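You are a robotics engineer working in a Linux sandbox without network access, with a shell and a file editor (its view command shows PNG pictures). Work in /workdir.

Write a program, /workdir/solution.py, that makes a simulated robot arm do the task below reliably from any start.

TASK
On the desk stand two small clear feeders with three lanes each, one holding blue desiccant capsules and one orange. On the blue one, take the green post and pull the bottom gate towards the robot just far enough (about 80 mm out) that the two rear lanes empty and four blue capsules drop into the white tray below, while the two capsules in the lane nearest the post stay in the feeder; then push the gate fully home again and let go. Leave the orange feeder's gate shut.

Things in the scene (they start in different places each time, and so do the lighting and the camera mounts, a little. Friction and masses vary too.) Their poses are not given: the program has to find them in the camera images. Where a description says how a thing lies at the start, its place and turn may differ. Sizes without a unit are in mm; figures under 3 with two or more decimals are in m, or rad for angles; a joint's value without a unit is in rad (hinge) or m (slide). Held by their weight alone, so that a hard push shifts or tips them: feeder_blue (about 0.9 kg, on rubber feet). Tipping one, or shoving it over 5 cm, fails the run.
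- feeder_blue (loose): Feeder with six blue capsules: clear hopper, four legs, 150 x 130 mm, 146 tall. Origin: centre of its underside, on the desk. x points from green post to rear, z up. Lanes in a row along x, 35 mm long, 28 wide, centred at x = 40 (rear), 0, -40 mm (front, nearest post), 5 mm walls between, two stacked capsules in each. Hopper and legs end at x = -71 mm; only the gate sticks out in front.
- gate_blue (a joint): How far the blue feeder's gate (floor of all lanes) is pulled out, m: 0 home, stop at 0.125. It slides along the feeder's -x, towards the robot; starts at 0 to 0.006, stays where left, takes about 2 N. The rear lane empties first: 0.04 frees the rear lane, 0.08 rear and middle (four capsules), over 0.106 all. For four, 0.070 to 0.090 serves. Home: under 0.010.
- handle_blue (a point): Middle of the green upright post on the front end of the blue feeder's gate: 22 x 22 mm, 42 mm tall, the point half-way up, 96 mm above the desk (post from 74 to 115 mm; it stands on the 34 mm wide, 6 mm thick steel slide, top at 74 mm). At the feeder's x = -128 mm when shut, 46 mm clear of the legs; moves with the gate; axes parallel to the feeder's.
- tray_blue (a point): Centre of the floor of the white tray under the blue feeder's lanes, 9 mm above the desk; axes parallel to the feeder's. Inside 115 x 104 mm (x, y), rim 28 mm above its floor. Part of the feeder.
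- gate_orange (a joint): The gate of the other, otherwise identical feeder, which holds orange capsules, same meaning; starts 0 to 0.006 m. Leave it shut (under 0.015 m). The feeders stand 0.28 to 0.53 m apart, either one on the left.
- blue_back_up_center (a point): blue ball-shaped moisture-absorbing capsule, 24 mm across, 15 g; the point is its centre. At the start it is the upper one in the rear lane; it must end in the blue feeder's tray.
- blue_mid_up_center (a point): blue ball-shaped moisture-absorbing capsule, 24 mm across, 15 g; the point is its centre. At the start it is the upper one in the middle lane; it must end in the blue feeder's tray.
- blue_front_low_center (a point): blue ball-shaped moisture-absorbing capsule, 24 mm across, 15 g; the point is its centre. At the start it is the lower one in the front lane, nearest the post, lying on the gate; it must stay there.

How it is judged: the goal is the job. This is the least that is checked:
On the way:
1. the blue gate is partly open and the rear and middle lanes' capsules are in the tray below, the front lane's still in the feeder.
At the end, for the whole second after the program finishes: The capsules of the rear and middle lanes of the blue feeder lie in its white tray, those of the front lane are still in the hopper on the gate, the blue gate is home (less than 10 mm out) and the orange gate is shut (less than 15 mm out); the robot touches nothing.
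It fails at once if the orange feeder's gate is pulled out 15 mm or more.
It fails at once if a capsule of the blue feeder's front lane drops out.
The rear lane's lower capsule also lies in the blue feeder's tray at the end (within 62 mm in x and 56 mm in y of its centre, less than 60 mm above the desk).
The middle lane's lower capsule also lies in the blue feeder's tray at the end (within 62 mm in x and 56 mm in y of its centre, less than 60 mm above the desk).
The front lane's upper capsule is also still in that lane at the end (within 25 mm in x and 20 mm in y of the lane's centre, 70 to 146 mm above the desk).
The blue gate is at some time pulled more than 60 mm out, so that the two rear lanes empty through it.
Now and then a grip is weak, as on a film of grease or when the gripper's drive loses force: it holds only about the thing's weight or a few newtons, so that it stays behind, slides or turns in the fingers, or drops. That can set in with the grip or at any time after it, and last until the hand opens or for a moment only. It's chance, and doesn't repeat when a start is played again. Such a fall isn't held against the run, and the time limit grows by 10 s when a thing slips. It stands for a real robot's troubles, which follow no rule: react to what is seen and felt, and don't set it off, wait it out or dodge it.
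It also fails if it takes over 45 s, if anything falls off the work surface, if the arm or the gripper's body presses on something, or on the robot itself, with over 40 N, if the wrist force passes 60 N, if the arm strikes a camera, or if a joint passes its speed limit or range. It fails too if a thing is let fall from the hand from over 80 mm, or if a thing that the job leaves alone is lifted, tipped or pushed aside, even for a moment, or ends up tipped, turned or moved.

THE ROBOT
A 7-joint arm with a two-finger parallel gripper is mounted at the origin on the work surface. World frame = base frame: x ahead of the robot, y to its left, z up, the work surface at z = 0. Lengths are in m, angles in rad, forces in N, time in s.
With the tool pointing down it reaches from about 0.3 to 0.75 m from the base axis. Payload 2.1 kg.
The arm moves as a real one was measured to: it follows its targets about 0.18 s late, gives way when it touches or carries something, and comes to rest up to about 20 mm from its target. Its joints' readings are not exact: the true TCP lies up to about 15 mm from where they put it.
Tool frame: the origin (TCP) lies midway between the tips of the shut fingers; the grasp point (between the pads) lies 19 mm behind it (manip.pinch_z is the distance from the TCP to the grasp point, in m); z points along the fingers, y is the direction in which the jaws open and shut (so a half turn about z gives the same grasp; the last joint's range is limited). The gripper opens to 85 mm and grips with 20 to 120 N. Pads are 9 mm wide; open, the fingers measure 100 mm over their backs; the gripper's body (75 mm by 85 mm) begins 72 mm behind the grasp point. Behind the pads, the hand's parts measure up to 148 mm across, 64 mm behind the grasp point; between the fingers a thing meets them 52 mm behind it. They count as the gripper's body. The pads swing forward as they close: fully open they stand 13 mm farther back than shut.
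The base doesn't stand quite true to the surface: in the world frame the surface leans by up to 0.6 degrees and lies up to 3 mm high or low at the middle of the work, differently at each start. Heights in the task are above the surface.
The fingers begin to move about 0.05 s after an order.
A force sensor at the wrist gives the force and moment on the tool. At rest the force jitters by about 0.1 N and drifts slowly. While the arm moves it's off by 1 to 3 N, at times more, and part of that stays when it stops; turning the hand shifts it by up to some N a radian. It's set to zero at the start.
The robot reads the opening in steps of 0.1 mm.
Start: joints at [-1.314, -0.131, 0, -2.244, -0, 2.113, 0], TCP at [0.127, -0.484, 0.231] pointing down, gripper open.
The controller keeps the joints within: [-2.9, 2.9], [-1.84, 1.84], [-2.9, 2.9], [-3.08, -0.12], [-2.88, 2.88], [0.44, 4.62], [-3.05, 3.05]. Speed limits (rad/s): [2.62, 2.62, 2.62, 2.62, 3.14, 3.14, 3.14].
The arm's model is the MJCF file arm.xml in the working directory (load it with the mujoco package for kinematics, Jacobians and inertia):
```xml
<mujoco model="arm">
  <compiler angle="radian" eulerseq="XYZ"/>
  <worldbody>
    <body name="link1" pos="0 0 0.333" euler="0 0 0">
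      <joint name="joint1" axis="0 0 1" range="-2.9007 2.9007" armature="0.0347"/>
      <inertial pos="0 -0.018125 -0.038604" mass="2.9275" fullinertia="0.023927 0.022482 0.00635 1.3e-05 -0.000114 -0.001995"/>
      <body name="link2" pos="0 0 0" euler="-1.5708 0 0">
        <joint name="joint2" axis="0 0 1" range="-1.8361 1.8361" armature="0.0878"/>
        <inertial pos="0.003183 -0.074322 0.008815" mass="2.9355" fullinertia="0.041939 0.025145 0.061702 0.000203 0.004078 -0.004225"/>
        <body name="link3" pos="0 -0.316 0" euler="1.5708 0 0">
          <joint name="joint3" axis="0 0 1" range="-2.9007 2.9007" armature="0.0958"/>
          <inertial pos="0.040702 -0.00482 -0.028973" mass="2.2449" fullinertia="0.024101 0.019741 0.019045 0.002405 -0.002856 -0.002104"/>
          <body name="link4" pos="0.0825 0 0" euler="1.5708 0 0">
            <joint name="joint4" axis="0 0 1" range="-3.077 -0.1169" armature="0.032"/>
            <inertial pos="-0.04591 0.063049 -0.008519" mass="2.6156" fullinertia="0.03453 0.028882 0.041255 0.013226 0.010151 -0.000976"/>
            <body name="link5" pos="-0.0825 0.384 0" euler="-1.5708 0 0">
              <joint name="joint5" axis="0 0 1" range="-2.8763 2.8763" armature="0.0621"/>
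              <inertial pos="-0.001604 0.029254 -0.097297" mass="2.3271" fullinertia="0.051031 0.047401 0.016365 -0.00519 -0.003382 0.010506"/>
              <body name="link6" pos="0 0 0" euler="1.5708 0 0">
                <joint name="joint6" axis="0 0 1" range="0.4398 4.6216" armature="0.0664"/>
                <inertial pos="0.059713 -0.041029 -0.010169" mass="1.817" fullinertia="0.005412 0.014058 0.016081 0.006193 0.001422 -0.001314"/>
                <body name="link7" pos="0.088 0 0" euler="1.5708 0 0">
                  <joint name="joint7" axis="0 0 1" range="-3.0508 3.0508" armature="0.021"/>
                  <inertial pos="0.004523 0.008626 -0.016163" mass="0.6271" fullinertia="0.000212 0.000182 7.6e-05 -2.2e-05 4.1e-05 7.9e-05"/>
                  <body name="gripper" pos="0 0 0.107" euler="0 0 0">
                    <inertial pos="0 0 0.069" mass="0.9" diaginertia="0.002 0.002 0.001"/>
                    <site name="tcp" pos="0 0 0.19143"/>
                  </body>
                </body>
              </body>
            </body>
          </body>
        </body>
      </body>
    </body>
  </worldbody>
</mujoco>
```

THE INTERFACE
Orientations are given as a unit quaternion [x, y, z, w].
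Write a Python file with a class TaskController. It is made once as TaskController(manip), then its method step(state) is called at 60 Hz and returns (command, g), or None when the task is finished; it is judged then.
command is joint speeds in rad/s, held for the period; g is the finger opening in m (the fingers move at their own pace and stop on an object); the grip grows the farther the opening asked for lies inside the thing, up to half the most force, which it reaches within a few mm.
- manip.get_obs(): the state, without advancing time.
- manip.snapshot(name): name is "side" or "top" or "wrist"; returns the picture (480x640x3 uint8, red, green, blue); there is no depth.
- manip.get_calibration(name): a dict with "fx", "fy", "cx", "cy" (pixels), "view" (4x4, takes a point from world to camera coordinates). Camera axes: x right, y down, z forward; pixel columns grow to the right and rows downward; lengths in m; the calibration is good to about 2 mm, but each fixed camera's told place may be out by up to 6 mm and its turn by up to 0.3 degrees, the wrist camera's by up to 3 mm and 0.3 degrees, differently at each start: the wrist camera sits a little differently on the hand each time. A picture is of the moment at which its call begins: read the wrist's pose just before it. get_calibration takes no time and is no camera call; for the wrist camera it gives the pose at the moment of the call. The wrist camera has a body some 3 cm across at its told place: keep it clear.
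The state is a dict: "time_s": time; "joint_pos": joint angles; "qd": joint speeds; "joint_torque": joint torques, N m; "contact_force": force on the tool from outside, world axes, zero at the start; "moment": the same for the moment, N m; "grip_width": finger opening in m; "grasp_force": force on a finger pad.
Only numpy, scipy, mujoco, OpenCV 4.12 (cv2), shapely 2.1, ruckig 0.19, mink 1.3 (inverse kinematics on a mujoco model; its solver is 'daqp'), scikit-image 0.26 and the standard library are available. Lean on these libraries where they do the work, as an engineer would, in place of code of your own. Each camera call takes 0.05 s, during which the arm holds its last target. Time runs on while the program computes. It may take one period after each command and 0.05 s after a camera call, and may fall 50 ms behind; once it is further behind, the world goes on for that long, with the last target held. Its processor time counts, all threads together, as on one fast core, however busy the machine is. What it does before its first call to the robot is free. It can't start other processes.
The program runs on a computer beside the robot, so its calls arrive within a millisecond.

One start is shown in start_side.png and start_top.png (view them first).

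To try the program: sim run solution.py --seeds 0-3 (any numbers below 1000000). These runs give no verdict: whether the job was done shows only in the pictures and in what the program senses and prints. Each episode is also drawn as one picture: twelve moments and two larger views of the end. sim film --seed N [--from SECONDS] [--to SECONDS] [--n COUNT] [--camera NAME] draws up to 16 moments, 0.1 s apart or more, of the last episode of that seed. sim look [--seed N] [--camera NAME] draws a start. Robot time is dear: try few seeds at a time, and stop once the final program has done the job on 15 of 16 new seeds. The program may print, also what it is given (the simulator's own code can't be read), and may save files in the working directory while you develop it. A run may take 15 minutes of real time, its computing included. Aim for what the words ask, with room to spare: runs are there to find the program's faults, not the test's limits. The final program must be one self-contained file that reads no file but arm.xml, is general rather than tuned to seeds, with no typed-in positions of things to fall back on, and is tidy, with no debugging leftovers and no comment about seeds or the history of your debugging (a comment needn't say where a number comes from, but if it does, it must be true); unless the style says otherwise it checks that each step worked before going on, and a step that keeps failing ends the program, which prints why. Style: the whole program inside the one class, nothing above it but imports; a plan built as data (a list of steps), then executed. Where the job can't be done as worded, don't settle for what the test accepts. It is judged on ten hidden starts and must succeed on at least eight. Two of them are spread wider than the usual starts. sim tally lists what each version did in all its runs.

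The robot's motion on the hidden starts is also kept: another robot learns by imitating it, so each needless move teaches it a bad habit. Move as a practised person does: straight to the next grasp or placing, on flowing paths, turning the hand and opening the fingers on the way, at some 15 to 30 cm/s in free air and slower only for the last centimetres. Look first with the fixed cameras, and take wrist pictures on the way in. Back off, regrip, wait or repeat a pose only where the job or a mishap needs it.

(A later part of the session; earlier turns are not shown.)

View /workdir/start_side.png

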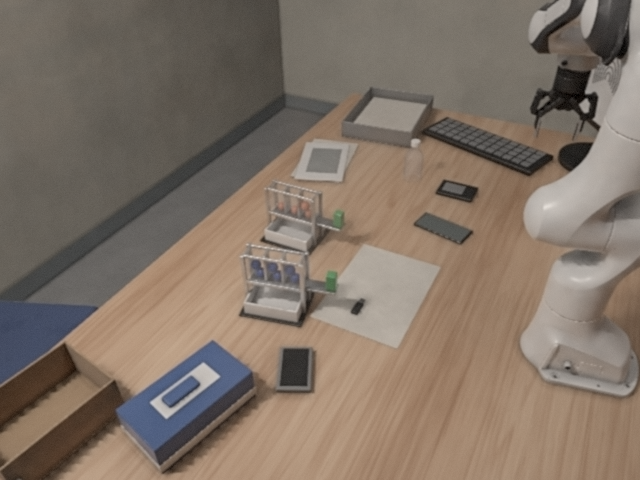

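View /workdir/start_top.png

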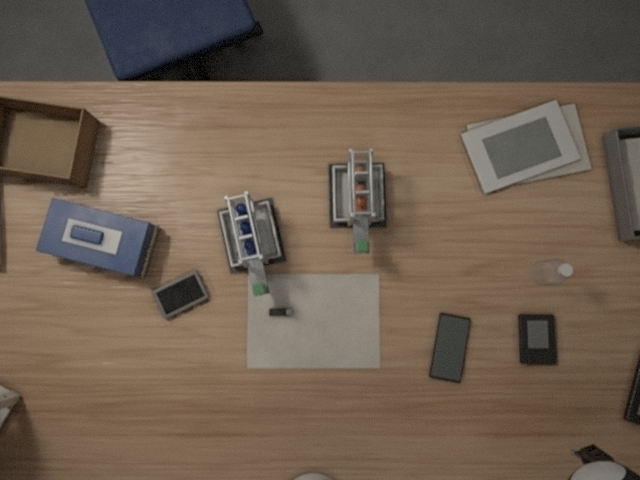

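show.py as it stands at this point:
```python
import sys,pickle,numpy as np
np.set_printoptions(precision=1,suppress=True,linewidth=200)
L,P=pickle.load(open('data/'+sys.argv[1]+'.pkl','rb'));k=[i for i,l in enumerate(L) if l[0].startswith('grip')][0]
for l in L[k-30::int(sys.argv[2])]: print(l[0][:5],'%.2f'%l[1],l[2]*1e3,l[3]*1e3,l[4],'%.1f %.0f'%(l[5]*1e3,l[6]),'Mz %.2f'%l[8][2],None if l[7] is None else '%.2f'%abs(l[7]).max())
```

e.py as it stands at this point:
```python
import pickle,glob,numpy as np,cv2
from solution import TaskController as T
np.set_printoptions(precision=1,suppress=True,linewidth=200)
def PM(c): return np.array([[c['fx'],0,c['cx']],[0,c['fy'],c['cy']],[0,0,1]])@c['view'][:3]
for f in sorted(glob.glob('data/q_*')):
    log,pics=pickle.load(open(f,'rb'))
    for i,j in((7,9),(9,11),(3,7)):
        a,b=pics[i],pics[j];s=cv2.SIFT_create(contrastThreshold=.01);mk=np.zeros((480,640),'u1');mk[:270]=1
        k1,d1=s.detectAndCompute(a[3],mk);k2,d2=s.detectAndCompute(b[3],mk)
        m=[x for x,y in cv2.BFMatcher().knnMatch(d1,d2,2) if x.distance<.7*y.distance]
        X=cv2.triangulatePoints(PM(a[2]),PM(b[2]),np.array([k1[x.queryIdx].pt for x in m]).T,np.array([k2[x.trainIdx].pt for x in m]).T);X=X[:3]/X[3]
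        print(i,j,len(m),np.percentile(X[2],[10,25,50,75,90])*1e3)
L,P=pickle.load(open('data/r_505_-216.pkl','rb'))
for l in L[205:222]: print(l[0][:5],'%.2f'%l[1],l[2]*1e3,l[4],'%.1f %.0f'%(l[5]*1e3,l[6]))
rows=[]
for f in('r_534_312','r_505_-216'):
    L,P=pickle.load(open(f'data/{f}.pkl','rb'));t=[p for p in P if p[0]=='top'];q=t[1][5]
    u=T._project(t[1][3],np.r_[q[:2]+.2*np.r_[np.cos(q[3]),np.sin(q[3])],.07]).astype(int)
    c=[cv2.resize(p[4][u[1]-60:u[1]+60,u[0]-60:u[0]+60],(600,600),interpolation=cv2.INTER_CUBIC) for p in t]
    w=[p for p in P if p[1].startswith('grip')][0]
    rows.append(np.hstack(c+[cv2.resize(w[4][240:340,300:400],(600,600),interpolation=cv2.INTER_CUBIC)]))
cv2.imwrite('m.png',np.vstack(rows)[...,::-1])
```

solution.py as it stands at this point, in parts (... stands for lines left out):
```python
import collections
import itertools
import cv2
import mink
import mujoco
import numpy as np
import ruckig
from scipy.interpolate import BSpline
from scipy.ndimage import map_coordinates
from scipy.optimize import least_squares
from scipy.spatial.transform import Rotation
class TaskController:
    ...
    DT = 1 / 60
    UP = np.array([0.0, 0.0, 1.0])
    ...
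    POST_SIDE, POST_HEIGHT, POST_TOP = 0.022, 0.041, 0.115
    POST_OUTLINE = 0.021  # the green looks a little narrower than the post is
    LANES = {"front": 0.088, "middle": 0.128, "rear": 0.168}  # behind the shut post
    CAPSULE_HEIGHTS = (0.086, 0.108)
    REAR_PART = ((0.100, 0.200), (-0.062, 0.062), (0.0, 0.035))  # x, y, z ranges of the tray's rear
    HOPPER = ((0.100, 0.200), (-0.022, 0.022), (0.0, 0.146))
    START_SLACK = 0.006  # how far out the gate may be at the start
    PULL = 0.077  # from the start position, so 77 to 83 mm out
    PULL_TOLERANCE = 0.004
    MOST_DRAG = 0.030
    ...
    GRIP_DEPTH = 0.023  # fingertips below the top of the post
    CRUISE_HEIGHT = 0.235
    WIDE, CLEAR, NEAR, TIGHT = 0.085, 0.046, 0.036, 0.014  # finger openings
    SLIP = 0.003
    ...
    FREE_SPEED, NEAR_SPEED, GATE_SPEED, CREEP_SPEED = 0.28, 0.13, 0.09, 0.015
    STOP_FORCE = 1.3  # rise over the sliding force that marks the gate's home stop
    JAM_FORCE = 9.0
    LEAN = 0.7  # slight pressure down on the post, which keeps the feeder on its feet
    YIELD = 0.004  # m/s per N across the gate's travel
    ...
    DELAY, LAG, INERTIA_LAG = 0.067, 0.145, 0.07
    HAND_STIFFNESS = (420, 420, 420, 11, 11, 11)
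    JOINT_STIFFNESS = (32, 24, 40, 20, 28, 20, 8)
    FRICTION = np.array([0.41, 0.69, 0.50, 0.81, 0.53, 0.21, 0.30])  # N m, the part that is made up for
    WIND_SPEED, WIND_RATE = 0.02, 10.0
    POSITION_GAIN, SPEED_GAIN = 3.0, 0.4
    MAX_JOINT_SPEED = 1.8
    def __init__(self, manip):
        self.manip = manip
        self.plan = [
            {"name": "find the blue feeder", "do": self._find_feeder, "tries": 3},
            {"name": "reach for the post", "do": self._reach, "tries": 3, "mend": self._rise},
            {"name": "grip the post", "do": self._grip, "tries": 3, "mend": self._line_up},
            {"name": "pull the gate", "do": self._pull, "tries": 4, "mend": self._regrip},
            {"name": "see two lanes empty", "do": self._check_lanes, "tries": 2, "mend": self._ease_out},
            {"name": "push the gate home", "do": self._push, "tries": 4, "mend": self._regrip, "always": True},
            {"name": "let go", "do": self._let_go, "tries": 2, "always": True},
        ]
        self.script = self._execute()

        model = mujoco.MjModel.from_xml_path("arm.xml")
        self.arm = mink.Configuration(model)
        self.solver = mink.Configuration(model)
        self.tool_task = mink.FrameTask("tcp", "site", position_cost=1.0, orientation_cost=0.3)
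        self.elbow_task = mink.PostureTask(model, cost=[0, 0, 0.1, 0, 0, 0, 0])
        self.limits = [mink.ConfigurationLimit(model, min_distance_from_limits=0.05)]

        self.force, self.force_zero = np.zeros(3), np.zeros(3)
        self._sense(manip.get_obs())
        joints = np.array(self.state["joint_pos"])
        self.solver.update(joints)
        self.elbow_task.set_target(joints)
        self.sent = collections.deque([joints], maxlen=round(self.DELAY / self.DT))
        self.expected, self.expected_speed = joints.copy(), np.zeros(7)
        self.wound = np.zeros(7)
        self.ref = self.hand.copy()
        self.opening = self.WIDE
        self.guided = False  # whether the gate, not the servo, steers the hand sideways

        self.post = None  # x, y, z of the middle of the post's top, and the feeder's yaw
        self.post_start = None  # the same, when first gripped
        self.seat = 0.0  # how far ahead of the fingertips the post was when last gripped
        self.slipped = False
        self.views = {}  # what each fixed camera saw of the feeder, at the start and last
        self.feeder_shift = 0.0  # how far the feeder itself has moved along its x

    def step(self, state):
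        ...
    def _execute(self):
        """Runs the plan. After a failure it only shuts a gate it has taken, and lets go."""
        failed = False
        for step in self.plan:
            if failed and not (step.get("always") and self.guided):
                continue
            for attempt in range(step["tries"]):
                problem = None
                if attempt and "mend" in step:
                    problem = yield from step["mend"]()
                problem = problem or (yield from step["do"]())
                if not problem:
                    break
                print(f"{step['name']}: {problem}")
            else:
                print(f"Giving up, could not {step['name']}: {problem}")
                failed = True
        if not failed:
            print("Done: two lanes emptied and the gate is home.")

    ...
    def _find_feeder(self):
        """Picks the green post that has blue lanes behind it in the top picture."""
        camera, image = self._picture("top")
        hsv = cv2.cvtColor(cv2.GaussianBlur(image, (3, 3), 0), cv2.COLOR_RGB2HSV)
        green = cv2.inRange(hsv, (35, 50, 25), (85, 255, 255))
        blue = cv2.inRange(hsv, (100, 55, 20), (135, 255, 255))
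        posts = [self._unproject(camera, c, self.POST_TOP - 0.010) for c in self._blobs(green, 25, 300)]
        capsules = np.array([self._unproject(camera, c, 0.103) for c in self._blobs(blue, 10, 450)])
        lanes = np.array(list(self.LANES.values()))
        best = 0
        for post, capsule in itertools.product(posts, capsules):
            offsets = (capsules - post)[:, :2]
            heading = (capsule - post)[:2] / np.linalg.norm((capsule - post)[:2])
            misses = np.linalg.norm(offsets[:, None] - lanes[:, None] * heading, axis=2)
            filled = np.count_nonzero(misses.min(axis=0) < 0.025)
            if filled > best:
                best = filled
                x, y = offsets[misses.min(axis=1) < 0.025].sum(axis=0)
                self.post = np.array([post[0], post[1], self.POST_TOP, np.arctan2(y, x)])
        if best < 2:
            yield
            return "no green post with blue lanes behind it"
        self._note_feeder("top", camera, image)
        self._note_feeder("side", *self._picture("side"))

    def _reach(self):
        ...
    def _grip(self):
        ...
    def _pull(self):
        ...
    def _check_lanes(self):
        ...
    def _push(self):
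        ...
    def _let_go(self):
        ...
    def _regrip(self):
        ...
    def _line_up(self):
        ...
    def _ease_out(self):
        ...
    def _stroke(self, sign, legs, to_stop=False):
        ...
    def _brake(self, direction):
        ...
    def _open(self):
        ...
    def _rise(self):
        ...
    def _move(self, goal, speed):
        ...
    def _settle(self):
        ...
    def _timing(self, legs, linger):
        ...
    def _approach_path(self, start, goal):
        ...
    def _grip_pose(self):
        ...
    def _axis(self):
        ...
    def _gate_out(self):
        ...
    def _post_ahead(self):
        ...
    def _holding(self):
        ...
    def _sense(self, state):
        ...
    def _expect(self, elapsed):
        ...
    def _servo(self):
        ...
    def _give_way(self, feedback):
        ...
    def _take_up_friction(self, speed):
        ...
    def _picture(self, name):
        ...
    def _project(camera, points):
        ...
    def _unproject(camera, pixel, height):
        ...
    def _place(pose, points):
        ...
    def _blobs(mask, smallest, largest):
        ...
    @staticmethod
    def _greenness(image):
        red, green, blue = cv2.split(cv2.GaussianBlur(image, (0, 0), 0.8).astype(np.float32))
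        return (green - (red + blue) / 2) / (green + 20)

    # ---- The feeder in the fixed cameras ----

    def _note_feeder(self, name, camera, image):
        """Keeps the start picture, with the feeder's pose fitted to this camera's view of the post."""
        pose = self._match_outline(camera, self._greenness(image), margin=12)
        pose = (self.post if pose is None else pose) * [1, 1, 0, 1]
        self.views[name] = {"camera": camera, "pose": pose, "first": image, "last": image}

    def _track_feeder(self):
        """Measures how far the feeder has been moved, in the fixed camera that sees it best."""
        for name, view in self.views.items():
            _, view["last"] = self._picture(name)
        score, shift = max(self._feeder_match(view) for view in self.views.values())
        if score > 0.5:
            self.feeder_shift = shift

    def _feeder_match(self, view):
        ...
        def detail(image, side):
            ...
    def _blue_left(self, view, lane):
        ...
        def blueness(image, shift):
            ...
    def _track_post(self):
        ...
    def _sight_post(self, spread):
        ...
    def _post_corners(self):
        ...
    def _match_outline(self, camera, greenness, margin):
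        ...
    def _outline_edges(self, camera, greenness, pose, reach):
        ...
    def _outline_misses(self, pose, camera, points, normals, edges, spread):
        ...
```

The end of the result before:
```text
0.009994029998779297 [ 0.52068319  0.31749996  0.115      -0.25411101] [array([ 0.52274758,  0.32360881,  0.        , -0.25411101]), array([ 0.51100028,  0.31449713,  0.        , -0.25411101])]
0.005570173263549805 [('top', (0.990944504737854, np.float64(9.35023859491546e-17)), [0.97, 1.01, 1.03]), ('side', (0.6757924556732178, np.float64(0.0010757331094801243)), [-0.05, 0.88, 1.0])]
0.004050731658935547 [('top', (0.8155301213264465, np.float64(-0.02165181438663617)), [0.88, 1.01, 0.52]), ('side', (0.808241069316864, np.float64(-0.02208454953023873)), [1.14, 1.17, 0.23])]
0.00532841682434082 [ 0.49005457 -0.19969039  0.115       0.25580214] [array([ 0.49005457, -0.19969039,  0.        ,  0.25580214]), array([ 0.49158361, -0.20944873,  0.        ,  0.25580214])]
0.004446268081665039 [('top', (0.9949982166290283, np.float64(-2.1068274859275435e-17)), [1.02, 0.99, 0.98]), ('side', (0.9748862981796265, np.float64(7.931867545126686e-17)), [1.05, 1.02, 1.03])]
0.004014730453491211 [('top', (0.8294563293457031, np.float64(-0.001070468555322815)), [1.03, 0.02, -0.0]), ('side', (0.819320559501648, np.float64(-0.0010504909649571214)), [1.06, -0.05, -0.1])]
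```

```bash
cd /workdir; python - <<'E'
s=open('solution.py').read()
def R(a,b):
    global s
    assert a in s,a
    s=s.replace(a,b)
R("""        self._note_feeder("top", camera, image)
        self._note_feeder("side", *self._picture("side"))
""","""        self._note_feeder("top", camera, image, self.post)
        camera, image = self._picture("side")
        pose = self._match_outline(camera, self._greenness(image), margin=12)
        self._note_feeder("side", camera, image, self.post if pose is None else pose)
""")
a=s.index("    def _note_feeder");b=s.index("    def _track_feeder")
s=s[:a]+'''    def _note_feeder(self, name, camera, image, post):
        """Keeps the start picture, with the point under the post as this camera places it."""
        self.views[name] = {"camera": camera, "pose": post * [1, 1, 0, 1], "first": image, "last": image}

'''+s[b:]
R('''"mend": self._regrip, "always": True},''','''"mend": self._regrip,
             "despite_failure": lambda: self.post_start is not None},''')
R('''"tries": 2, "always": True},''','''"tries": 2, "despite_failure": lambda: self.guided},''')
R('''not (step.get("always") and self.guided)''','''not ("despite_failure" in step and step["despite_failure"]())''')
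open('solution.py','w').write(s)
E
cat solution.py wrap.txt > dev.py; sim run dev.py --seeds 0-3
```

```text
seed 0: ran (12.67 s)
  peaks (forces smoothed over 0.04 s; joint_speed as a share of its limit): {'wrist_N': 5.46, 'joint_speed': 0.3}
  printed:
    0.00 find the blue feeder | None | out None ahead 182.6 w 85.4 Fmin [0. 0. 0.] Fmax [0. 0. 0.]
       sight True [ 534.4  309.1  112.8 -259.2]
       sight True [ 531.5  310.7  115.5 -296.5]
    5.48 reach for the post | None | out None ahead -0.8 w 36.0 Fmin [-5.4 -3.8 -1.2] Fmax [0.  1.  0.5]
    5.93 grip the post | None | out 0.0 ahead -1.0 w 20.0 Fmin [-3.3 -3.  -0.1] Fmax [0.1 0.  3.8]
       feeder [('top', '0.77 -0.7', [1.01, 0.16, 0.18]), ('side', '0.83 0.6', [1.17, 0.54, 0.02])]
    7.53 pull the gate | None | out 78.7 ahead -1.3 w 20.0 Fmin [-0.5 -2.6 -0.4] Fmax [2.8 1.5 2.9]
    7.70 see two lanes empty | None | out 78.7 ahead -1.3 w 20.0 Fmin [0. 0. 0.] Fmax [1.5 1.1 0.1]
       feeder [('top', '0.85 -0.2', [0.24, 0.2, 0.2]), ('side', '0.63 1.3', [0.61, 0.55, 0.29])]
    9.65 push the gate home | None | out -2.6 ahead -1.1 w 20.0 Fmin [-3.4 -1.   0. ] Fmax [1.5 1.3 1.9]
    11.27 let go | None | out -2.6 ahead 13.6 w 46.0 Fmin [-3.2 -0.7 -0.8] Fmax [0.7 0.2 0.7]
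    Done: two lanes emptied and the gate is home.
    file r_533_312
seed 1: ran (11.08 s)
  peaks (forces smoothed over 0.04 s; joint_speed as a share of its limit): {'wrist_N': 5.06, 'joint_speed': 0.31}
  printed:
    0.00 find the blue feeder | None | out None ahead 422.5 w 85.4 Fmin [0. 0. 0.] Fmax [0. 0. 0.]
       sight True [ 497.7 -225.   122.3  253.4]
       sight True [ 497.9 -223.1  122.1  256. ]
    3.92 reach for the post | None | out None ahead -1.1 w 36.0 Fmin [-0.7 -0.2 -1.1] Fmax [3.5 5.7 1.6]
    4.37 grip the post | None | out 0.0 ahead -1.6 w 19.5 Fmin [-0.6  0.  -0.1] Fmax [1.5 3.8 2.1]
       feeder [('top', '0.83 -0.7', [0.99, 0.15, 0.01]), ('side', '0.83 -0.8', [1.0, -0.03, -0.08])]
    5.97 pull the gate | None | out 77.8 ahead -1.9 w 19.5 Fmin [-0.4 -1.9 -1.3] Fmax [3.1 0.2 0.9]
    6.13 see two lanes empty | None | out 77.8 ahead -1.9 w 19.5 Fmin [ 0.  -1.5  0. ] Fmax [1.3 0.  0.4]
       feeder [('top', '0.85 -0.2', [0.91, 0.1, 0.1]), ('side', '0.85 -0.3', [1.0, -0.02, -0.03])]
    8.05 push the gate home | None | out -0.8 ahead -1.6 w 19.5 Fmin [-3.5 -1.5 -0.1] Fmax [1.7 1.  2.2]
    9.68 let go | None | out -0.8 ahead 12.7 w 46.0 Fmin [-2.8 -2.2 -2.2] Fmax [0.8 0.  0.6]
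    Done: two lanes emptied and the gate is home.
    file r_498_-222
seed 2: ran (12.6 s)
  peaks (forces smoothed over 0.04 s; joint_speed as a share of its limit): {'wrist_N': 4.94, 'joint_speed': 0.3}
  printed:
    0.00 find the blue feeder | None | out None ahead 215.2 w 85.4 Fmin [0. 0. 0.] Fmax [0. 0. 0.]
       sight False [ 511.1  309.8  115.  -205. ]
       sight True [ 522.1  304.6  112.9 -226. ]
    5.43 reach for the post | None | out None ahead 0.1 w 36.0 Fmin [-0.8 -1.2 -1.3] Fmax [0.7 2.2 0.8]
    5.88 grip the post | None | out 0.0 ahead -1.6 w 19.9 Fmin [-1.2 -2.9 -0.1] Fmax [0.2 1.  3.7]
       feeder [('top', '0.80 0.2', [0.93, 0.21, 0.19]), ('side', '0.84 -0.2', [1.23, 0.34, -0.25])]
    7.48 pull the gate | None | out 79.2 ahead -3.0 w 19.9 Fmin [-1.5 -2.9 -1.3] Fmax [3.4 1.8 3.7]
    7.65 see two lanes empty | None | out 79.2 ahead -3.0 w 19.9 Fmin [0. 0. 0.] Fmax [1.3 1.7 0.2]
       feeder [('top', '0.68 0.7', [0.15, 0.21, 0.21]), ('side', '0.72 0.6', [1.01, 0.39, 0.05])]
    9.58 push the gate home | None | out -0.6 ahead -2.7 w 19.9 Fmin [-3.8 -1.1 -0.1] Fmax [1.6 1.7 2.1]
    11.20 let go | None | out -0.6 ahead 12.0 w 46.0 Fmin [-3.8 -0.6 -1.2] Fmax [0.7 0.6 1.4]
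    Done: two lanes emptied and the gate is home.
    file r_524_306
seed 3: ran (11.08 s)
  peaks (forces smoothed over 0.04 s; joint_speed as a share of its limit): {'wrist_N': 4.1, 'joint_speed': 0.25}
  printed:
    0.00 find the blue feeder | None | out None ahead 364.5 w 85.4 Fmin [0. 0. 0.] Fmax [0. 0. 0.]
       sight True [ 476.1 -140.   109.6   60.7]
       sight True [ 477.6 -136.4  106.1   53.8]
    4.02 reach for the post | None | out None ahead -0.2 w 36.0 Fmin [-2.1 -1.  -1.2] Fmax [0.1 0.6 0.5]
    4.47 grip the post | None | out 0.0 ahead 0.4 w 20.2 Fmin [-1.7 -0.  -0.3] Fmax [0.  1.1 2.9]
       feeder [('top', '0.87 -0.4', [1.0, 0.13, 0.48]), ('side', '0.76 0.9', [0.99, -0.0, -0.06])]
    6.07 pull the gate | None | out 79.9 ahead -0.5 w 20.2 Fmin [-1.8 -0.8 -1.1] Fmax [3.2 0.2 2.6]
    6.23 see two lanes empty | None | out 79.9 ahead -0.4 w 20.2 Fmin [ 0.  -0.7  0. ] Fmax [1.  0.  0.4]
       feeder [('top', '0.89 -0.0', [0.96, 0.14, 0.14]), ('side', '0.81 0.9', [0.98, 0.05, 0.08])]
    8.07 push the gate home | None | out -0.7 ahead 0.5 w 20.2 Fmin [-3.7 -0.9  0. ] Fmax [1.5 1.1 2.5]
    9.68 let go | None | out -0.7 ahead 14.4 w 46.0 Fmin [-3.7 -0.7 -1.2] Fmax [0.7 0.3 1.5]
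    Done: two lanes emptied and the gate is home.
    file r_479_-133
seed 0 drawn, picture: /workdir/pics/film_14_0.png
seed 1 drawn, picture: /workdir/pics/film_14_1.png
seed 2 drawn, picture: /workdir/pics/film_14_2.png
seed 3 drawn, picture: /workdir/pics/film_14_3.png
4 run
```

```bash
cd /workdir; cat > view.py <<'E'
import pickle,numpy as np,cv2,sys
from solution import TaskController as T
rows=[];S=320 if len(sys.argv)<7 else 240
for f in sys.argv[1:]:
    L,P=pickle.load(open(f'data/{f}.pkl','rb'))
    w=[p for p in P if p[0]=='wrist'];q=P[1][5]
    r=[cv2.resize(w[0][4][150:400,230:480],(S,S)),cv2.resize(w[2][4][230:380,290:440],(S,S),interpolation=cv2.INTER_CUBIC)]
    for p in [p for p in P if p[1].startswith('pull') and p[0]!='wrist'][-2:]+P[-2:]:
        u=T._project(p[3],np.r_[q[:2]+.1*np.r_[np.cos(q[3]),np.sin(q[3])],.07]).astype(int)
        r.append(cv2.resize(cv2.convertScaleAbs(cv2.getRectSubPix(p[4],(130,130),tuple(map(float,u))),alpha=1.3),(S,S),interpolation=cv2.INTER_CUBIC))
    rows.append(np.hstack(r))
cv2.imwrite('m.png',np.vstack(rows)[...,::-1])
E
python view.py r_533_312 r_498_-222 r_524_306 r_479_-133; sed -i 's/k-30/k-90/' show.py; python show.py r_524_306 4
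```

View /workdir/m.png

```text
reach 3.83 [-12.4 -42.  132.2] [ 2.7 22.  -9.9] [-0.6  2.   0.6] 85.0 0 Mz -0.00 0.29
reach 3.90 [-11.  -32.9 129.2] [  2.6  18.2 -13.7] [-0.5  1.9  0.7] 85.0 0 Mz -0.02 0.27
reach 3.97 [-10.1 -25.6 125.4] [  3.1  15.  -17.3] [-0.1  2.   0.5] 85.0 0 Mz -0.03 0.27
reach 4.03 [ -9.6 -20.  120.5] [  3.8  12.5 -20.4] [0.2 1.8 0. ] 85.0 0 Mz 0.01 0.32
reach 4.10 [ -8.7 -15.4 114.5] [  4.   10.2 -22.7] [0.  1.4 0.1] 85.0 0 Mz 0.01 0.45
reach 4.22 [ -5.9  -8.6 101.5] [  2.1   5.1 -18.1] [-0.5  1.7  0.2] 85.0 0 Mz -0.01 0.35
reach 4.28 [-4.6 -6.4 93.7] [  1.6   4.1 -18.9] [-0.   1.8 -0.3] 85.0 0 Mz 0.00 0.32
reach 4.35 [-3.2 -4.6 86.7] [  0.9   3.1 -20.5] [-0.1  1.5 -0.3] 85.0 0 Mz -0.01 0.31
reach 4.42 [-1.6 -2.8 80.1] [ -0.1   1.9 -22.6] [-0.6  1.3 -0.1] 85.0 0 Mz 0.00 0.31
reach 4.48 [-0.4 -1.3 73.3] [ -0.8   0.8 -24.4] [-0.5  1.6  0.2] 82.4 0 Mz -0.00 0.30
reach 4.55 [ 0.3 -0.4 65.8] [ -1.1   0.1 -25.5] [-0.6  1.5  0.4] 78.2 0 Mz -0.01 0.30
reach 4.62 [-11.5   2.7  59.6] [ -0.7  -0.3 -25.8] [-0.2  1.3  0.4] 73.7 0 Mz -0.01 0.28
reach 4.73 [-11.7   2.7  44.4] [  1.7  -0.6 -18.8] [0.  1.2 0.3] 69.4 0 Mz 0.01 0.33
reach 4.80 [-11.9   2.4  36.8] [  4.4  -0.8 -18.3] [-0.2  1.4 -0.5] 61.4 0 Mz 0.01 0.28
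reach 4.87 [-11.6   2.8  30.3] [  6.3  -1.6 -17.8] [-0.4  1.3 -0.4] 56.1 0 Mz -0.01 0.21
reach 4.93 [-10.6   3.3  24.3] [  7.   -2.5 -16.5] [-0.6  1.3 -0.2] 51.9 0 Mz -0.01 0.16
reach 5.00 [-9.   3.3 18.4] [  6.6  -2.7 -14.2] [-0.7  1.4 -0.8] 48.3 0 Mz -0.01 0.11
reach 5.07 [-7.2  2.5 12.7] [  5.6  -2.2 -10.9] [-0.7  1.3 -0.6] 44.6 0 Mz -0.01 0.07
reach 5.13 [-5.2  1.3  7.5] [ 4.2 -1.1 -7. ] [-0.4  1.  -0.6] 41.1 0 Mz -0.01 0.03
reach 5.20 [-3.4  0.1  3.2] [ 2.8  0.1 -3.1] [-0.4  1.  -0.8] 37.8 0 Mz -0.02 0.02
reach 5.27 [-2.  -0.8  0.2] [ 1.6  0.9 -0.2] [-0.2  1.  -0.7] 36.0 0 Mz -0.01 0.01
reach 5.33 [-1.  -1.  -1.3] [0.7 1.  1.3] [-0.2  1.1 -0.7] 36.0 0 Mz -0.01 0.01
reach 5.40 [-0.4 -0.7 -1.4] [0.2 0.7 1.4] [-0.5  1.2 -0.4] 36.0 0 Mz -0.03 0.01
grip  5.47 [ 0.2 -0.1 -0.8] [-0.4  0.1  0.8] [-0.2  0.3 -0. ] 36.0 0 Mz -0.01 0.02
grip  5.53 [ 0.8  0.5 -0.1] [-1.  -0.4  0.1] [-0.1  0.1  0. ] 33.9 0 Mz -0.02 0.02
grip  5.60 [1.2 0.8 0.3] [-1.3 -0.8 -0.3] [0.  0.1 0. ] 30.5 0 Mz 0.00 0.02
grip  5.67 [1.3 0.8 0.3] [-1.4 -0.8 -0.3] [ 0.2 -0.1 -0.1] 27.2 0 Mz -0.01 0.01
grip  5.73 [1.4 0.7 0.3] [-1.6 -0.7 -0.3] [-0.5 -2.2  1.3] 23.9 1 Mz -0.00 0.03
grip  5.80 [1.7 0.4 0.4] [-1.9 -0.4 -0.4] [-1.1 -2.7  3.1] 21.0 29 Mz -0.08 0.04
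grip  5.87 [1.8 0.4 0.6] [-2.  -0.3 -0.6] [-1.1 -2.9  3.6] 19.9 58 Mz -0.06 0.05
pull  5.98 [ 1.6 -3.3  0.6] [-0.1 -0.4 -0.6] [-1.1 -2.8  3.6] 19.9 59 Mz -0.04 0.21
pull  6.05 [ 1.7 -3.4  0.6] [-0.9 -0.3 -0.6] [-1.5 -2.4  3.6] 19.9 59 Mz -0.06 0.30
pull  6.12 [ 1.7 -3.4  0.6] [-2.8 -0.3 -0.6] [-1.3 -2.   2.7] 19.9 58 Mz -0.05 0.23
pull  6.18 [ 1.7 -3.4  0.7] [-6.3 -0.3 -0.7] [-0.7 -1.5  1.2] 19.9 59 Mz -0.06 0.25
pull  6.25 [ 1.5 -3.5  0.7] [-11.   -0.2  -0.7] [ 1.4  0.1 -0.8] 19.9 59 Mz -0.07 0.28
pull  6.32 [ 1.2 -3.5  0.7] [-16.4  -0.2  -0.6] [ 2.5  0.9 -1.3] 19.9 59 Mz -0.08 0.30
pull  6.38 [-0.4 -3.4  0.6] [-20.8  -0.3  -0.6] [ 2.8  1.4 -1.1] 19.9 59 Mz -0.07 0.29
pull  6.45 [-4.2 -3.2  0.6] [-23.1  -0.5  -0.6] [ 3.1  1.1 -0.6] 19.9 59 Mz -0.10 0.28
pull  6.52 [-9.9 -2.9  0.5] [-23.4  -0.7  -0.5] [ 3.1  0.5 -0.3] 19.9 59 Mz -0.09 0.27
pull  6.58 [-16.9  -2.6   0.5] [-22.3  -1.1  -0.5] [ 3.3  0.2 -0.4] 19.9 59 Mz -0.07 0.25
pull  6.65 [-24.5  -2.2   0.4] [-20.7  -1.4  -0.4] [ 2.5 -0.3 -0.6] 19.9 59 Mz -0.08 0.24
pull  6.72 [-32.1  -1.9   0.4] [-19.1  -1.7  -0.4] [ 2.6  0.4 -0.9] 19.9 59 Mz -0.11 0.21
pull  6.78 [-39.3  -1.6   0.3] [-18.   -2.1  -0.3] [ 2.7  0.8 -0.5] 19.9 59 Mz -0.13 0.20
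pull  6.85 [-45.8  -1.3   0.3] [-17.   -2.3  -0.3] [ 2.6  1.  -0. ] 19.9 59 Mz -0.11 0.17
pull  6.92 [-52.   -1.1   0.2] [-15.5  -2.5  -0.2] [2.3 0.9 0.4] 19.9 59 Mz -0.10 0.14
pull  6.98 [-57.7  -1.    0.2] [-13.4  -2.7  -0.1] [2.4 0.9 0.3] 19.9 59 Mz -0.08 0.10
pull  7.05 [-63.   -0.9   0.1] [-10.6  -2.8  -0. ] [2.1 1.1 0.1] 19.9 59 Mz -0.06 0.05
pull  7.12 [-67.6  -0.8  -0. ] [-7.3 -2.9  0. ] [1.9 1.3 0.2] 19.9 59 Mz -0.04 0.03
pull  7.18 [-71.4  -0.7  -0. ] [-3.9 -2.9  0. ] [1.8 1.2 0.3] 19.9 59 Mz -0.06 0.02
pull  7.25 [-74.3  -0.7  -0. ] [-1.1 -2.9  0.1] [ 1.4  1.1 -0. ] 19.9 59 Mz -0.04 0.03
pull  7.32 [-75.8  -0.7   0. ] [ 0.4 -2.9 -0. ] [1.4 1.1 0. ] 19.9 59 Mz -0.02 0.02
pull  7.38 [-76.4  -0.8   0. ] [ 1.1 -2.8  0. ] [ 1.5  1.6 -0.2] 19.9 59 Mz -0.01 0.03
pull  7.45 [-76.4  -0.8   0. ] [ 1.1 -2.8  0. ] [1.3 1.7 0.2] 19.9 59 Mz -0.01 0.03
push  7.67 [ 3.  -2.9  0. ] [ 0.  -2.8  0. ] [1.2 1.7 0.2] 19.9 59 Mz 0.00 0.07
push  7.73 [ 2.9 -2.9  0. ] [ 0.4 -2.8  0. ] [1.3 1.6 0.2] 19.9 59 Mz 0.00 0.34
push  7.80 [ 2.9 -2.9  0. ] [ 1.6 -2.9  0. ] [ 1.5  1.5 -0.1] 19.9 59 Mz 0.03 0.26
push  7.87 [ 2.9 -2.9  0. ] [ 4.3 -2.8  0. ] [ 1.5  1.5 -0.1] 19.9 59 Mz 0.00 0.24
push  7.93 [ 2.9 -2.8  0. ] [ 8.6 -2.9 -0. ] [ 1.5  1.3 -0.1] 19.9 59 Mz 0.01 0.26
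push  8.00 [ 3.1 -2.7  0.1] [13.8 -3.  -0.1] [0.2 0.5 0.5] 19.9 59 Mz 0.00 0.29
push  8.07 [ 3.4 -2.8  0.1] [19.4 -2.9 -0.1] [-1.4  0.2  1.1] 19.9 59 Mz 0.04 0.30
push  8.13 [ 5.  -2.9  0.2] [23.8 -2.8 -0.1] [-2.1 -0.2  1. ] 19.9 59 Mz 0.06 0.30
push  8.20 [ 8.9 -3.   0.2] [25.9 -2.7 -0.2] [-2.3 -0.5  0.7] 19.9 59 Mz 0.08 0.28
push  8.27 [15.1 -3.4  0.2] [25.7 -2.4 -0.2] [-2.6 -0.3  0.4] 19.9 59 Mz 0.07 0.27
push  8.33 [23.  -3.7  0.3] [23.9 -2.  -0.2] [-2.2  0.2  0.7] 19.9 59 Mz 0.08 0.26
push  8.40 [31.4 -4.1  0.3] [21.4 -1.6 -0.3] [-1.7  0.6  1. ] 19.9 59 Mz 0.07 0.25
push  8.47 [39.5 -4.4  0.3] [19.3 -1.3 -0.3] [-1.   0.2  1.2] 19.9 59 Mz 0.08 0.24
push  8.53 [46.9 -4.7  0.4] [17.7 -1.  -0.4] [-1.1  0.2  1.5] 19.9 59 Mz 0.09 0.22
push  8.60 [53.4 -5.   0.4] [16.2 -0.8 -0.4] [-1.1 -0.1  1.2] 19.9 59 Mz 0.07 0.18
push  8.67 [59.4 -5.2  0.5] [14.1 -0.5 -0.4] [-1.2 -0.3  1.5] 19.9 59 Mz 0.05 0.14
push  8.73 [64.7 -5.4  0.5] [11.5 -0.3 -0.5] [-1.  -0.4  1.2] 19.9 59 Mz 0.08 0.09
push  8.80 [69.5 -5.6  0.5] [ 8.5 -0.1 -0.5] [-1.  -0.6  1.6] 19.9 59 Mz 0.06 0.05
push  8.87 [73.4 -5.8  0.6] [ 5.7  0.1 -0.5] [-1.2 -0.6  2.1] 19.9 59 Mz 0.06 0.03
push  8.93 [76.5 -5.9  0.6] [ 3.6  0.2 -0.5] [-1.  -0.6  1.7] 19.9 59 Mz 0.06 0.03
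push  9.00 [78.6 -6.   0.6] [ 2.5  0.3 -0.6] [-1.2 -0.7  1.7] 19.9 59 Mz 0.06 0.02
push  9.07 [80.  -6.   0.6] [ 2.1  0.3 -0.6] [-1.3 -0.9  1.6] 19.9 59 Mz 0.05 0.03
push  9.13 [80.8 -6.1  0.6] [ 2.3  0.4 -0.6] [-1.3 -0.9  1.5] 19.9 59 Mz 0.03 0.03
push  9.20 [81.5 -6.1  0.6] [ 2.7  0.4 -0.6] [-1.3 -1.   1.1] 19.9 59 Mz 0.03 0.03
push  9.27 [82.1 -6.1  0.6] [ 3.1  0.4 -0.6] [-1.3 -0.8  0.9] 19.9 59 Mz 0.03 0.04
push  9.33 [82.8 -6.2  0.7] [ 3.4  0.5 -0.6] [-1.3 -0.7  0.9] 19.9 59 Mz 0.02 0.04
push  9.40 [83.2 -6.3  0.7] [ 3.9  0.6 -0.6] [-2.6  0.   1.4] 19.9 59 Mz 0.01 0.06
push  9.47 [83.3 -6.2  0.7] [ 3.3  0.5 -0.7] [-3.1 -0.3  1.5] 19.9 59 Mz 0.01 0.47
push  9.53 [83.3 -6.3  0.7] [ 1.   0.6 -0.7] [-3.7 -0.5  1.5] 19.9 59 Mz -0.01 0.27
let g 9.75 [ 2.7 -3.2  0.7] [-0.   0.6 -0.7] [-3.8 -0.5  1.4] 19.9 59 Mz -0.01 0.03
let g 9.82 [ 2.7 -3.3  0.6] [-0.   0.6 -0.6] [-1.8 -0.3 -0.4] 23.6 0 Mz -0.02 0.02
let g 9.88 [ 3.  -3.7  0.5] [-0.3  1.  -0.5] [-0.2 -0.1 -0.2] 33.4 0 Mz -0.02 0.03
let g 9.95 [ 3.3 -4.   0.5] [-0.7  1.3 -0.5] [ 0.1 -0.3 -0.4] 43.3 0 Mz -0.01 0.02
let g 10.02 [ 3.5 -4.2  0.5] [-0.9  1.5  0. ] [ 0.2 -0.4 -0.4] 46.0 0 Mz -0.00 0.08
let g 10.08 [ 3.5 -4.2  0.5] [-1.3  1.5  1.5] [ 0.2 -0.2 -0.3] 46.0 0 Mz 0.01 0.09
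let g 10.15 [ 3.5 -4.2  0.5] [-1.9  1.5  4.6] [ 0.3 -0.3 -0.4] 46.0 0 Mz -0.00 0.14
let g 10.22 [ 3.5 -4.2  0.6] [-2.9  1.5  9.3] [ 0.3 -0.3 -0.4] 46.0 0 Mz 0.00 0.20
let g 10.28 [ 3.6 -4.1  0.9] [-4.4  1.4 15.4] [ 0.3 -0.3 -0.7] 46.0 0 Mz 0.01 0.25
let g 10.35 [ 4.  -3.7  2.3] [-6.4  1.  21.5] [ 0.3 -0.2 -1. ] 46.0 0 Mz -0.01 0.29
let g 10.42 [ 4.5 -2.8  5.7] [-8.7  0.1 26.2] [ 0.3 -0.3 -0.9] 46.0 0 Mz -0.01 0.35
let g 10.48 [ 4.  -2.2 11.2] [-9.9 -0.5 28.8] [ 0.3 -0.2 -1.1] 46.0 0 Mz -0.01 0.35
let g 10.55 [ 2.2 -2.  18.9] [-9.7 -0.7 28.5] [ 0.5  0.1 -1.1] 46.0 0 Mz 0.01 0.29
let g 10.62 [-0.5 -2.  28.4] [-8.4 -0.7 25.5] [ 0.6  0.1 -0.9] 46.0 0 Mz -0.02 0.20
let g 10.68 [-3.3 -2.  38.8] [-6.7 -0.7 20.4] [ 0.6  0.3 -0.8] 46.0 0 Mz -0.01 0.14
let g 10.75 [-5.9 -1.9 49. ] [-5.  -0.8 14.5] [ 0.3  0.3 -0.1] 46.0 0 Mz 0.00 0.09
let g 10.82 [-8.1 -1.9 57.8] [-3.6 -0.7  8.8] [ 0.1 -0.2  0.5] 46.0 0 Mz -0.02 0.06
let g 10.88 [-9.6 -2.1 64.6] [-2.4 -0.6  4.2] [-0.1 -0.4  0.6] 46.0 0 Mz -0.01 0.03
let g 10.95 [-10.7  -2.4  68.9] [-1.6 -0.3  0.9] [ 0.2 -0.3  0.7] 46.0 0 Mz -0.00 0.01
let g 11.02 [-11.3  -2.7  70.9] [-1.   0.  -0.9] [ 0.2 -0.3  0.6] 46.0 0 Mz 0.00 0.01
let g 11.08 [-11.6  -2.9  71.2] [-0.8  0.3 -1.1] [ 0.3 -0.2  0.2] 46.0 0 Mz 0.01 0.01
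let g 11.15 [-11.9  -3.2  71. ] [-0.5  0.5 -1. ] [ 0.2 -0.  -0. ] 46.0 0 Mz -0.02 0.01
```

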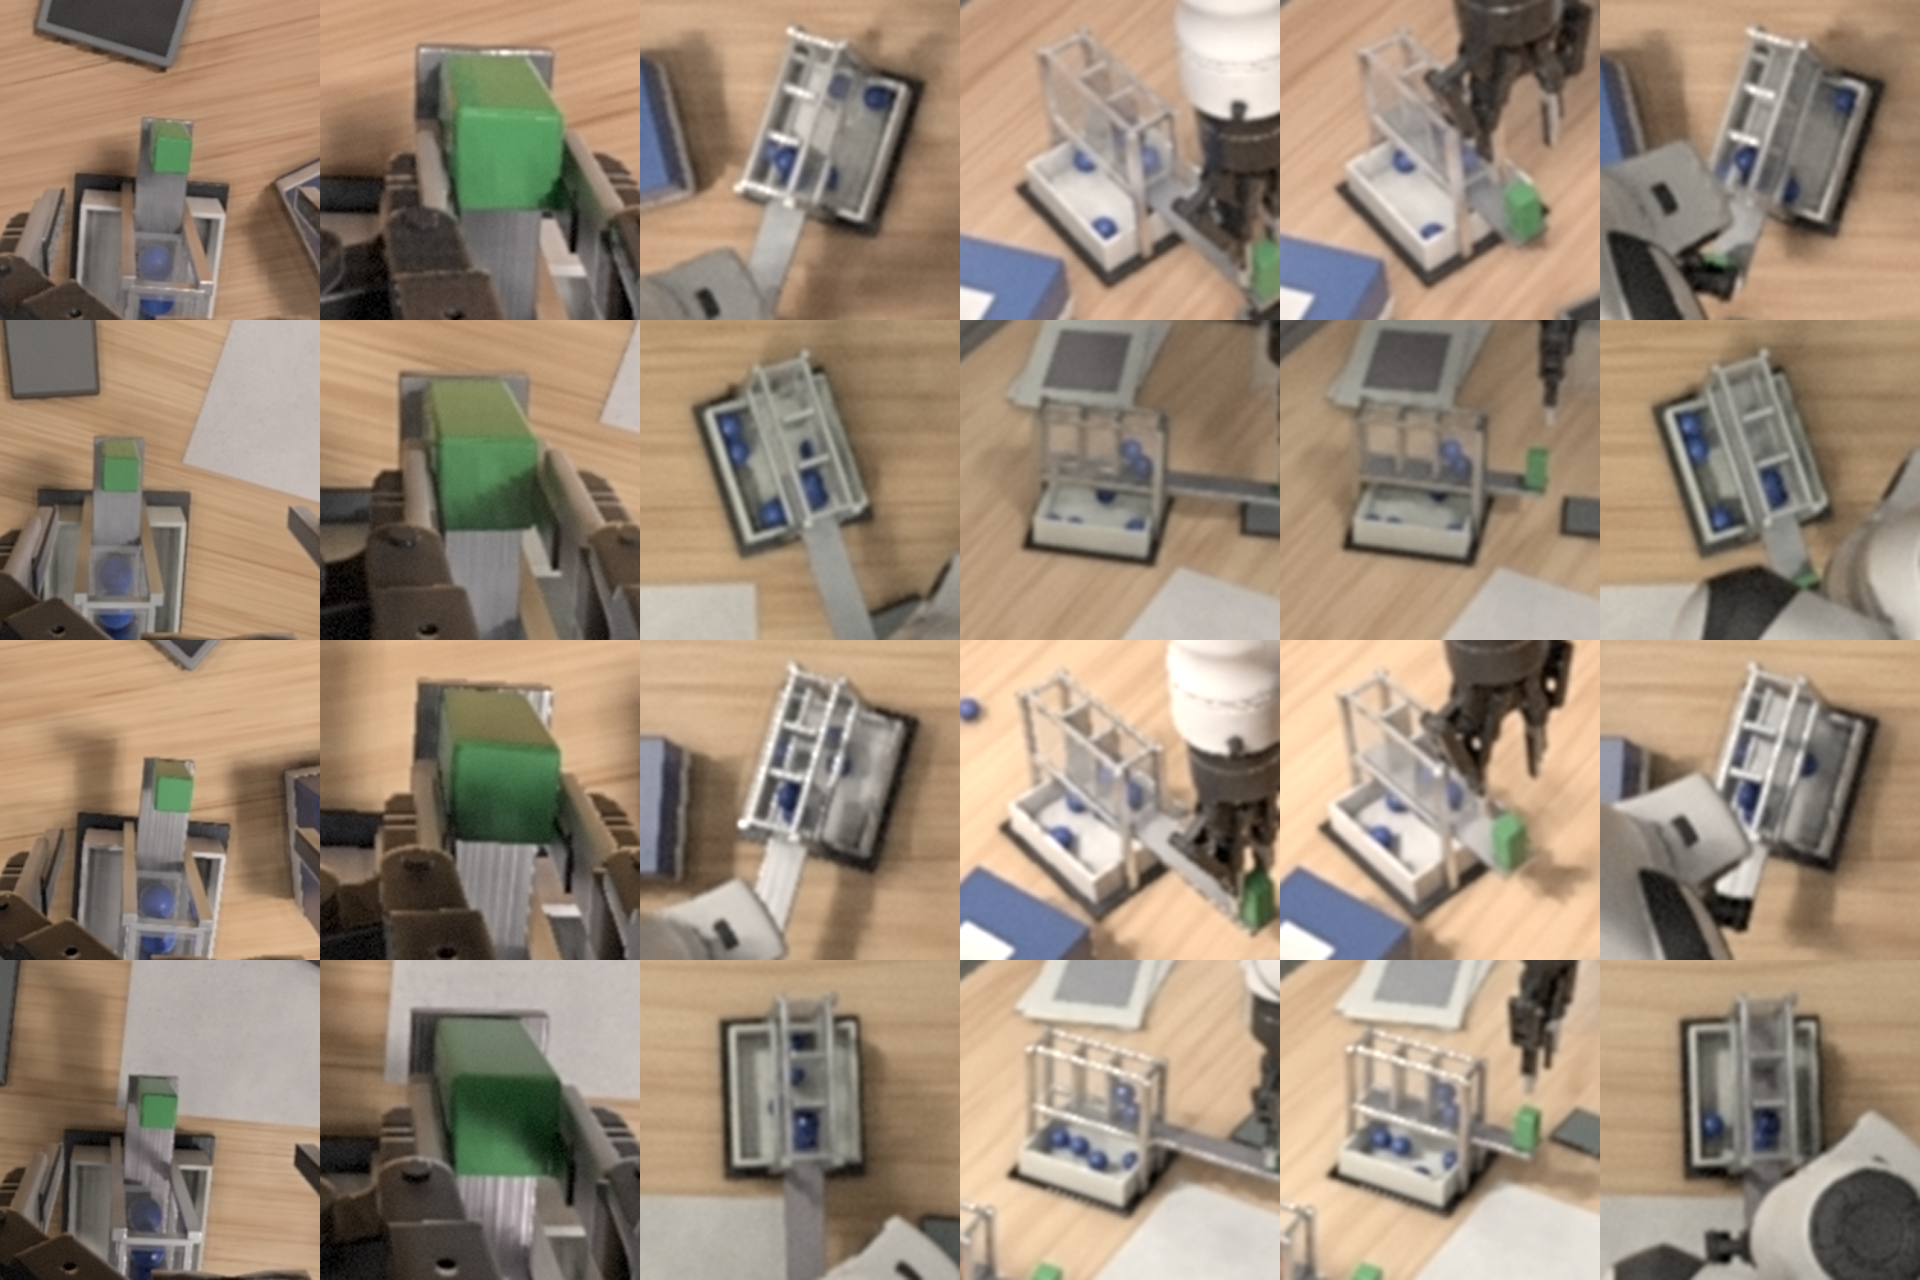

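```bash
cd /workdir; sim film --seed 2 --from 6.5 --to 8.0 --n 16 --camera side; sim film --seed 2 --from 6.5 --to 8.0 --n 16 --camera top; python -c "
import cv2,glob;print([(f,cv2.imread(f).shape) for f in glob.glob('pics/part*')])"
```

```text
picture: /workdir/pics/part_1_2.png
picture: /workdir/pics/part_2_2.png
[('pics/part_2_2.png', (900, 1200, 3)), ('pics/part_1_2.png', (900, 1200, 3)), ('pics/part_0_0.png', (450, 1200, 3))]
```

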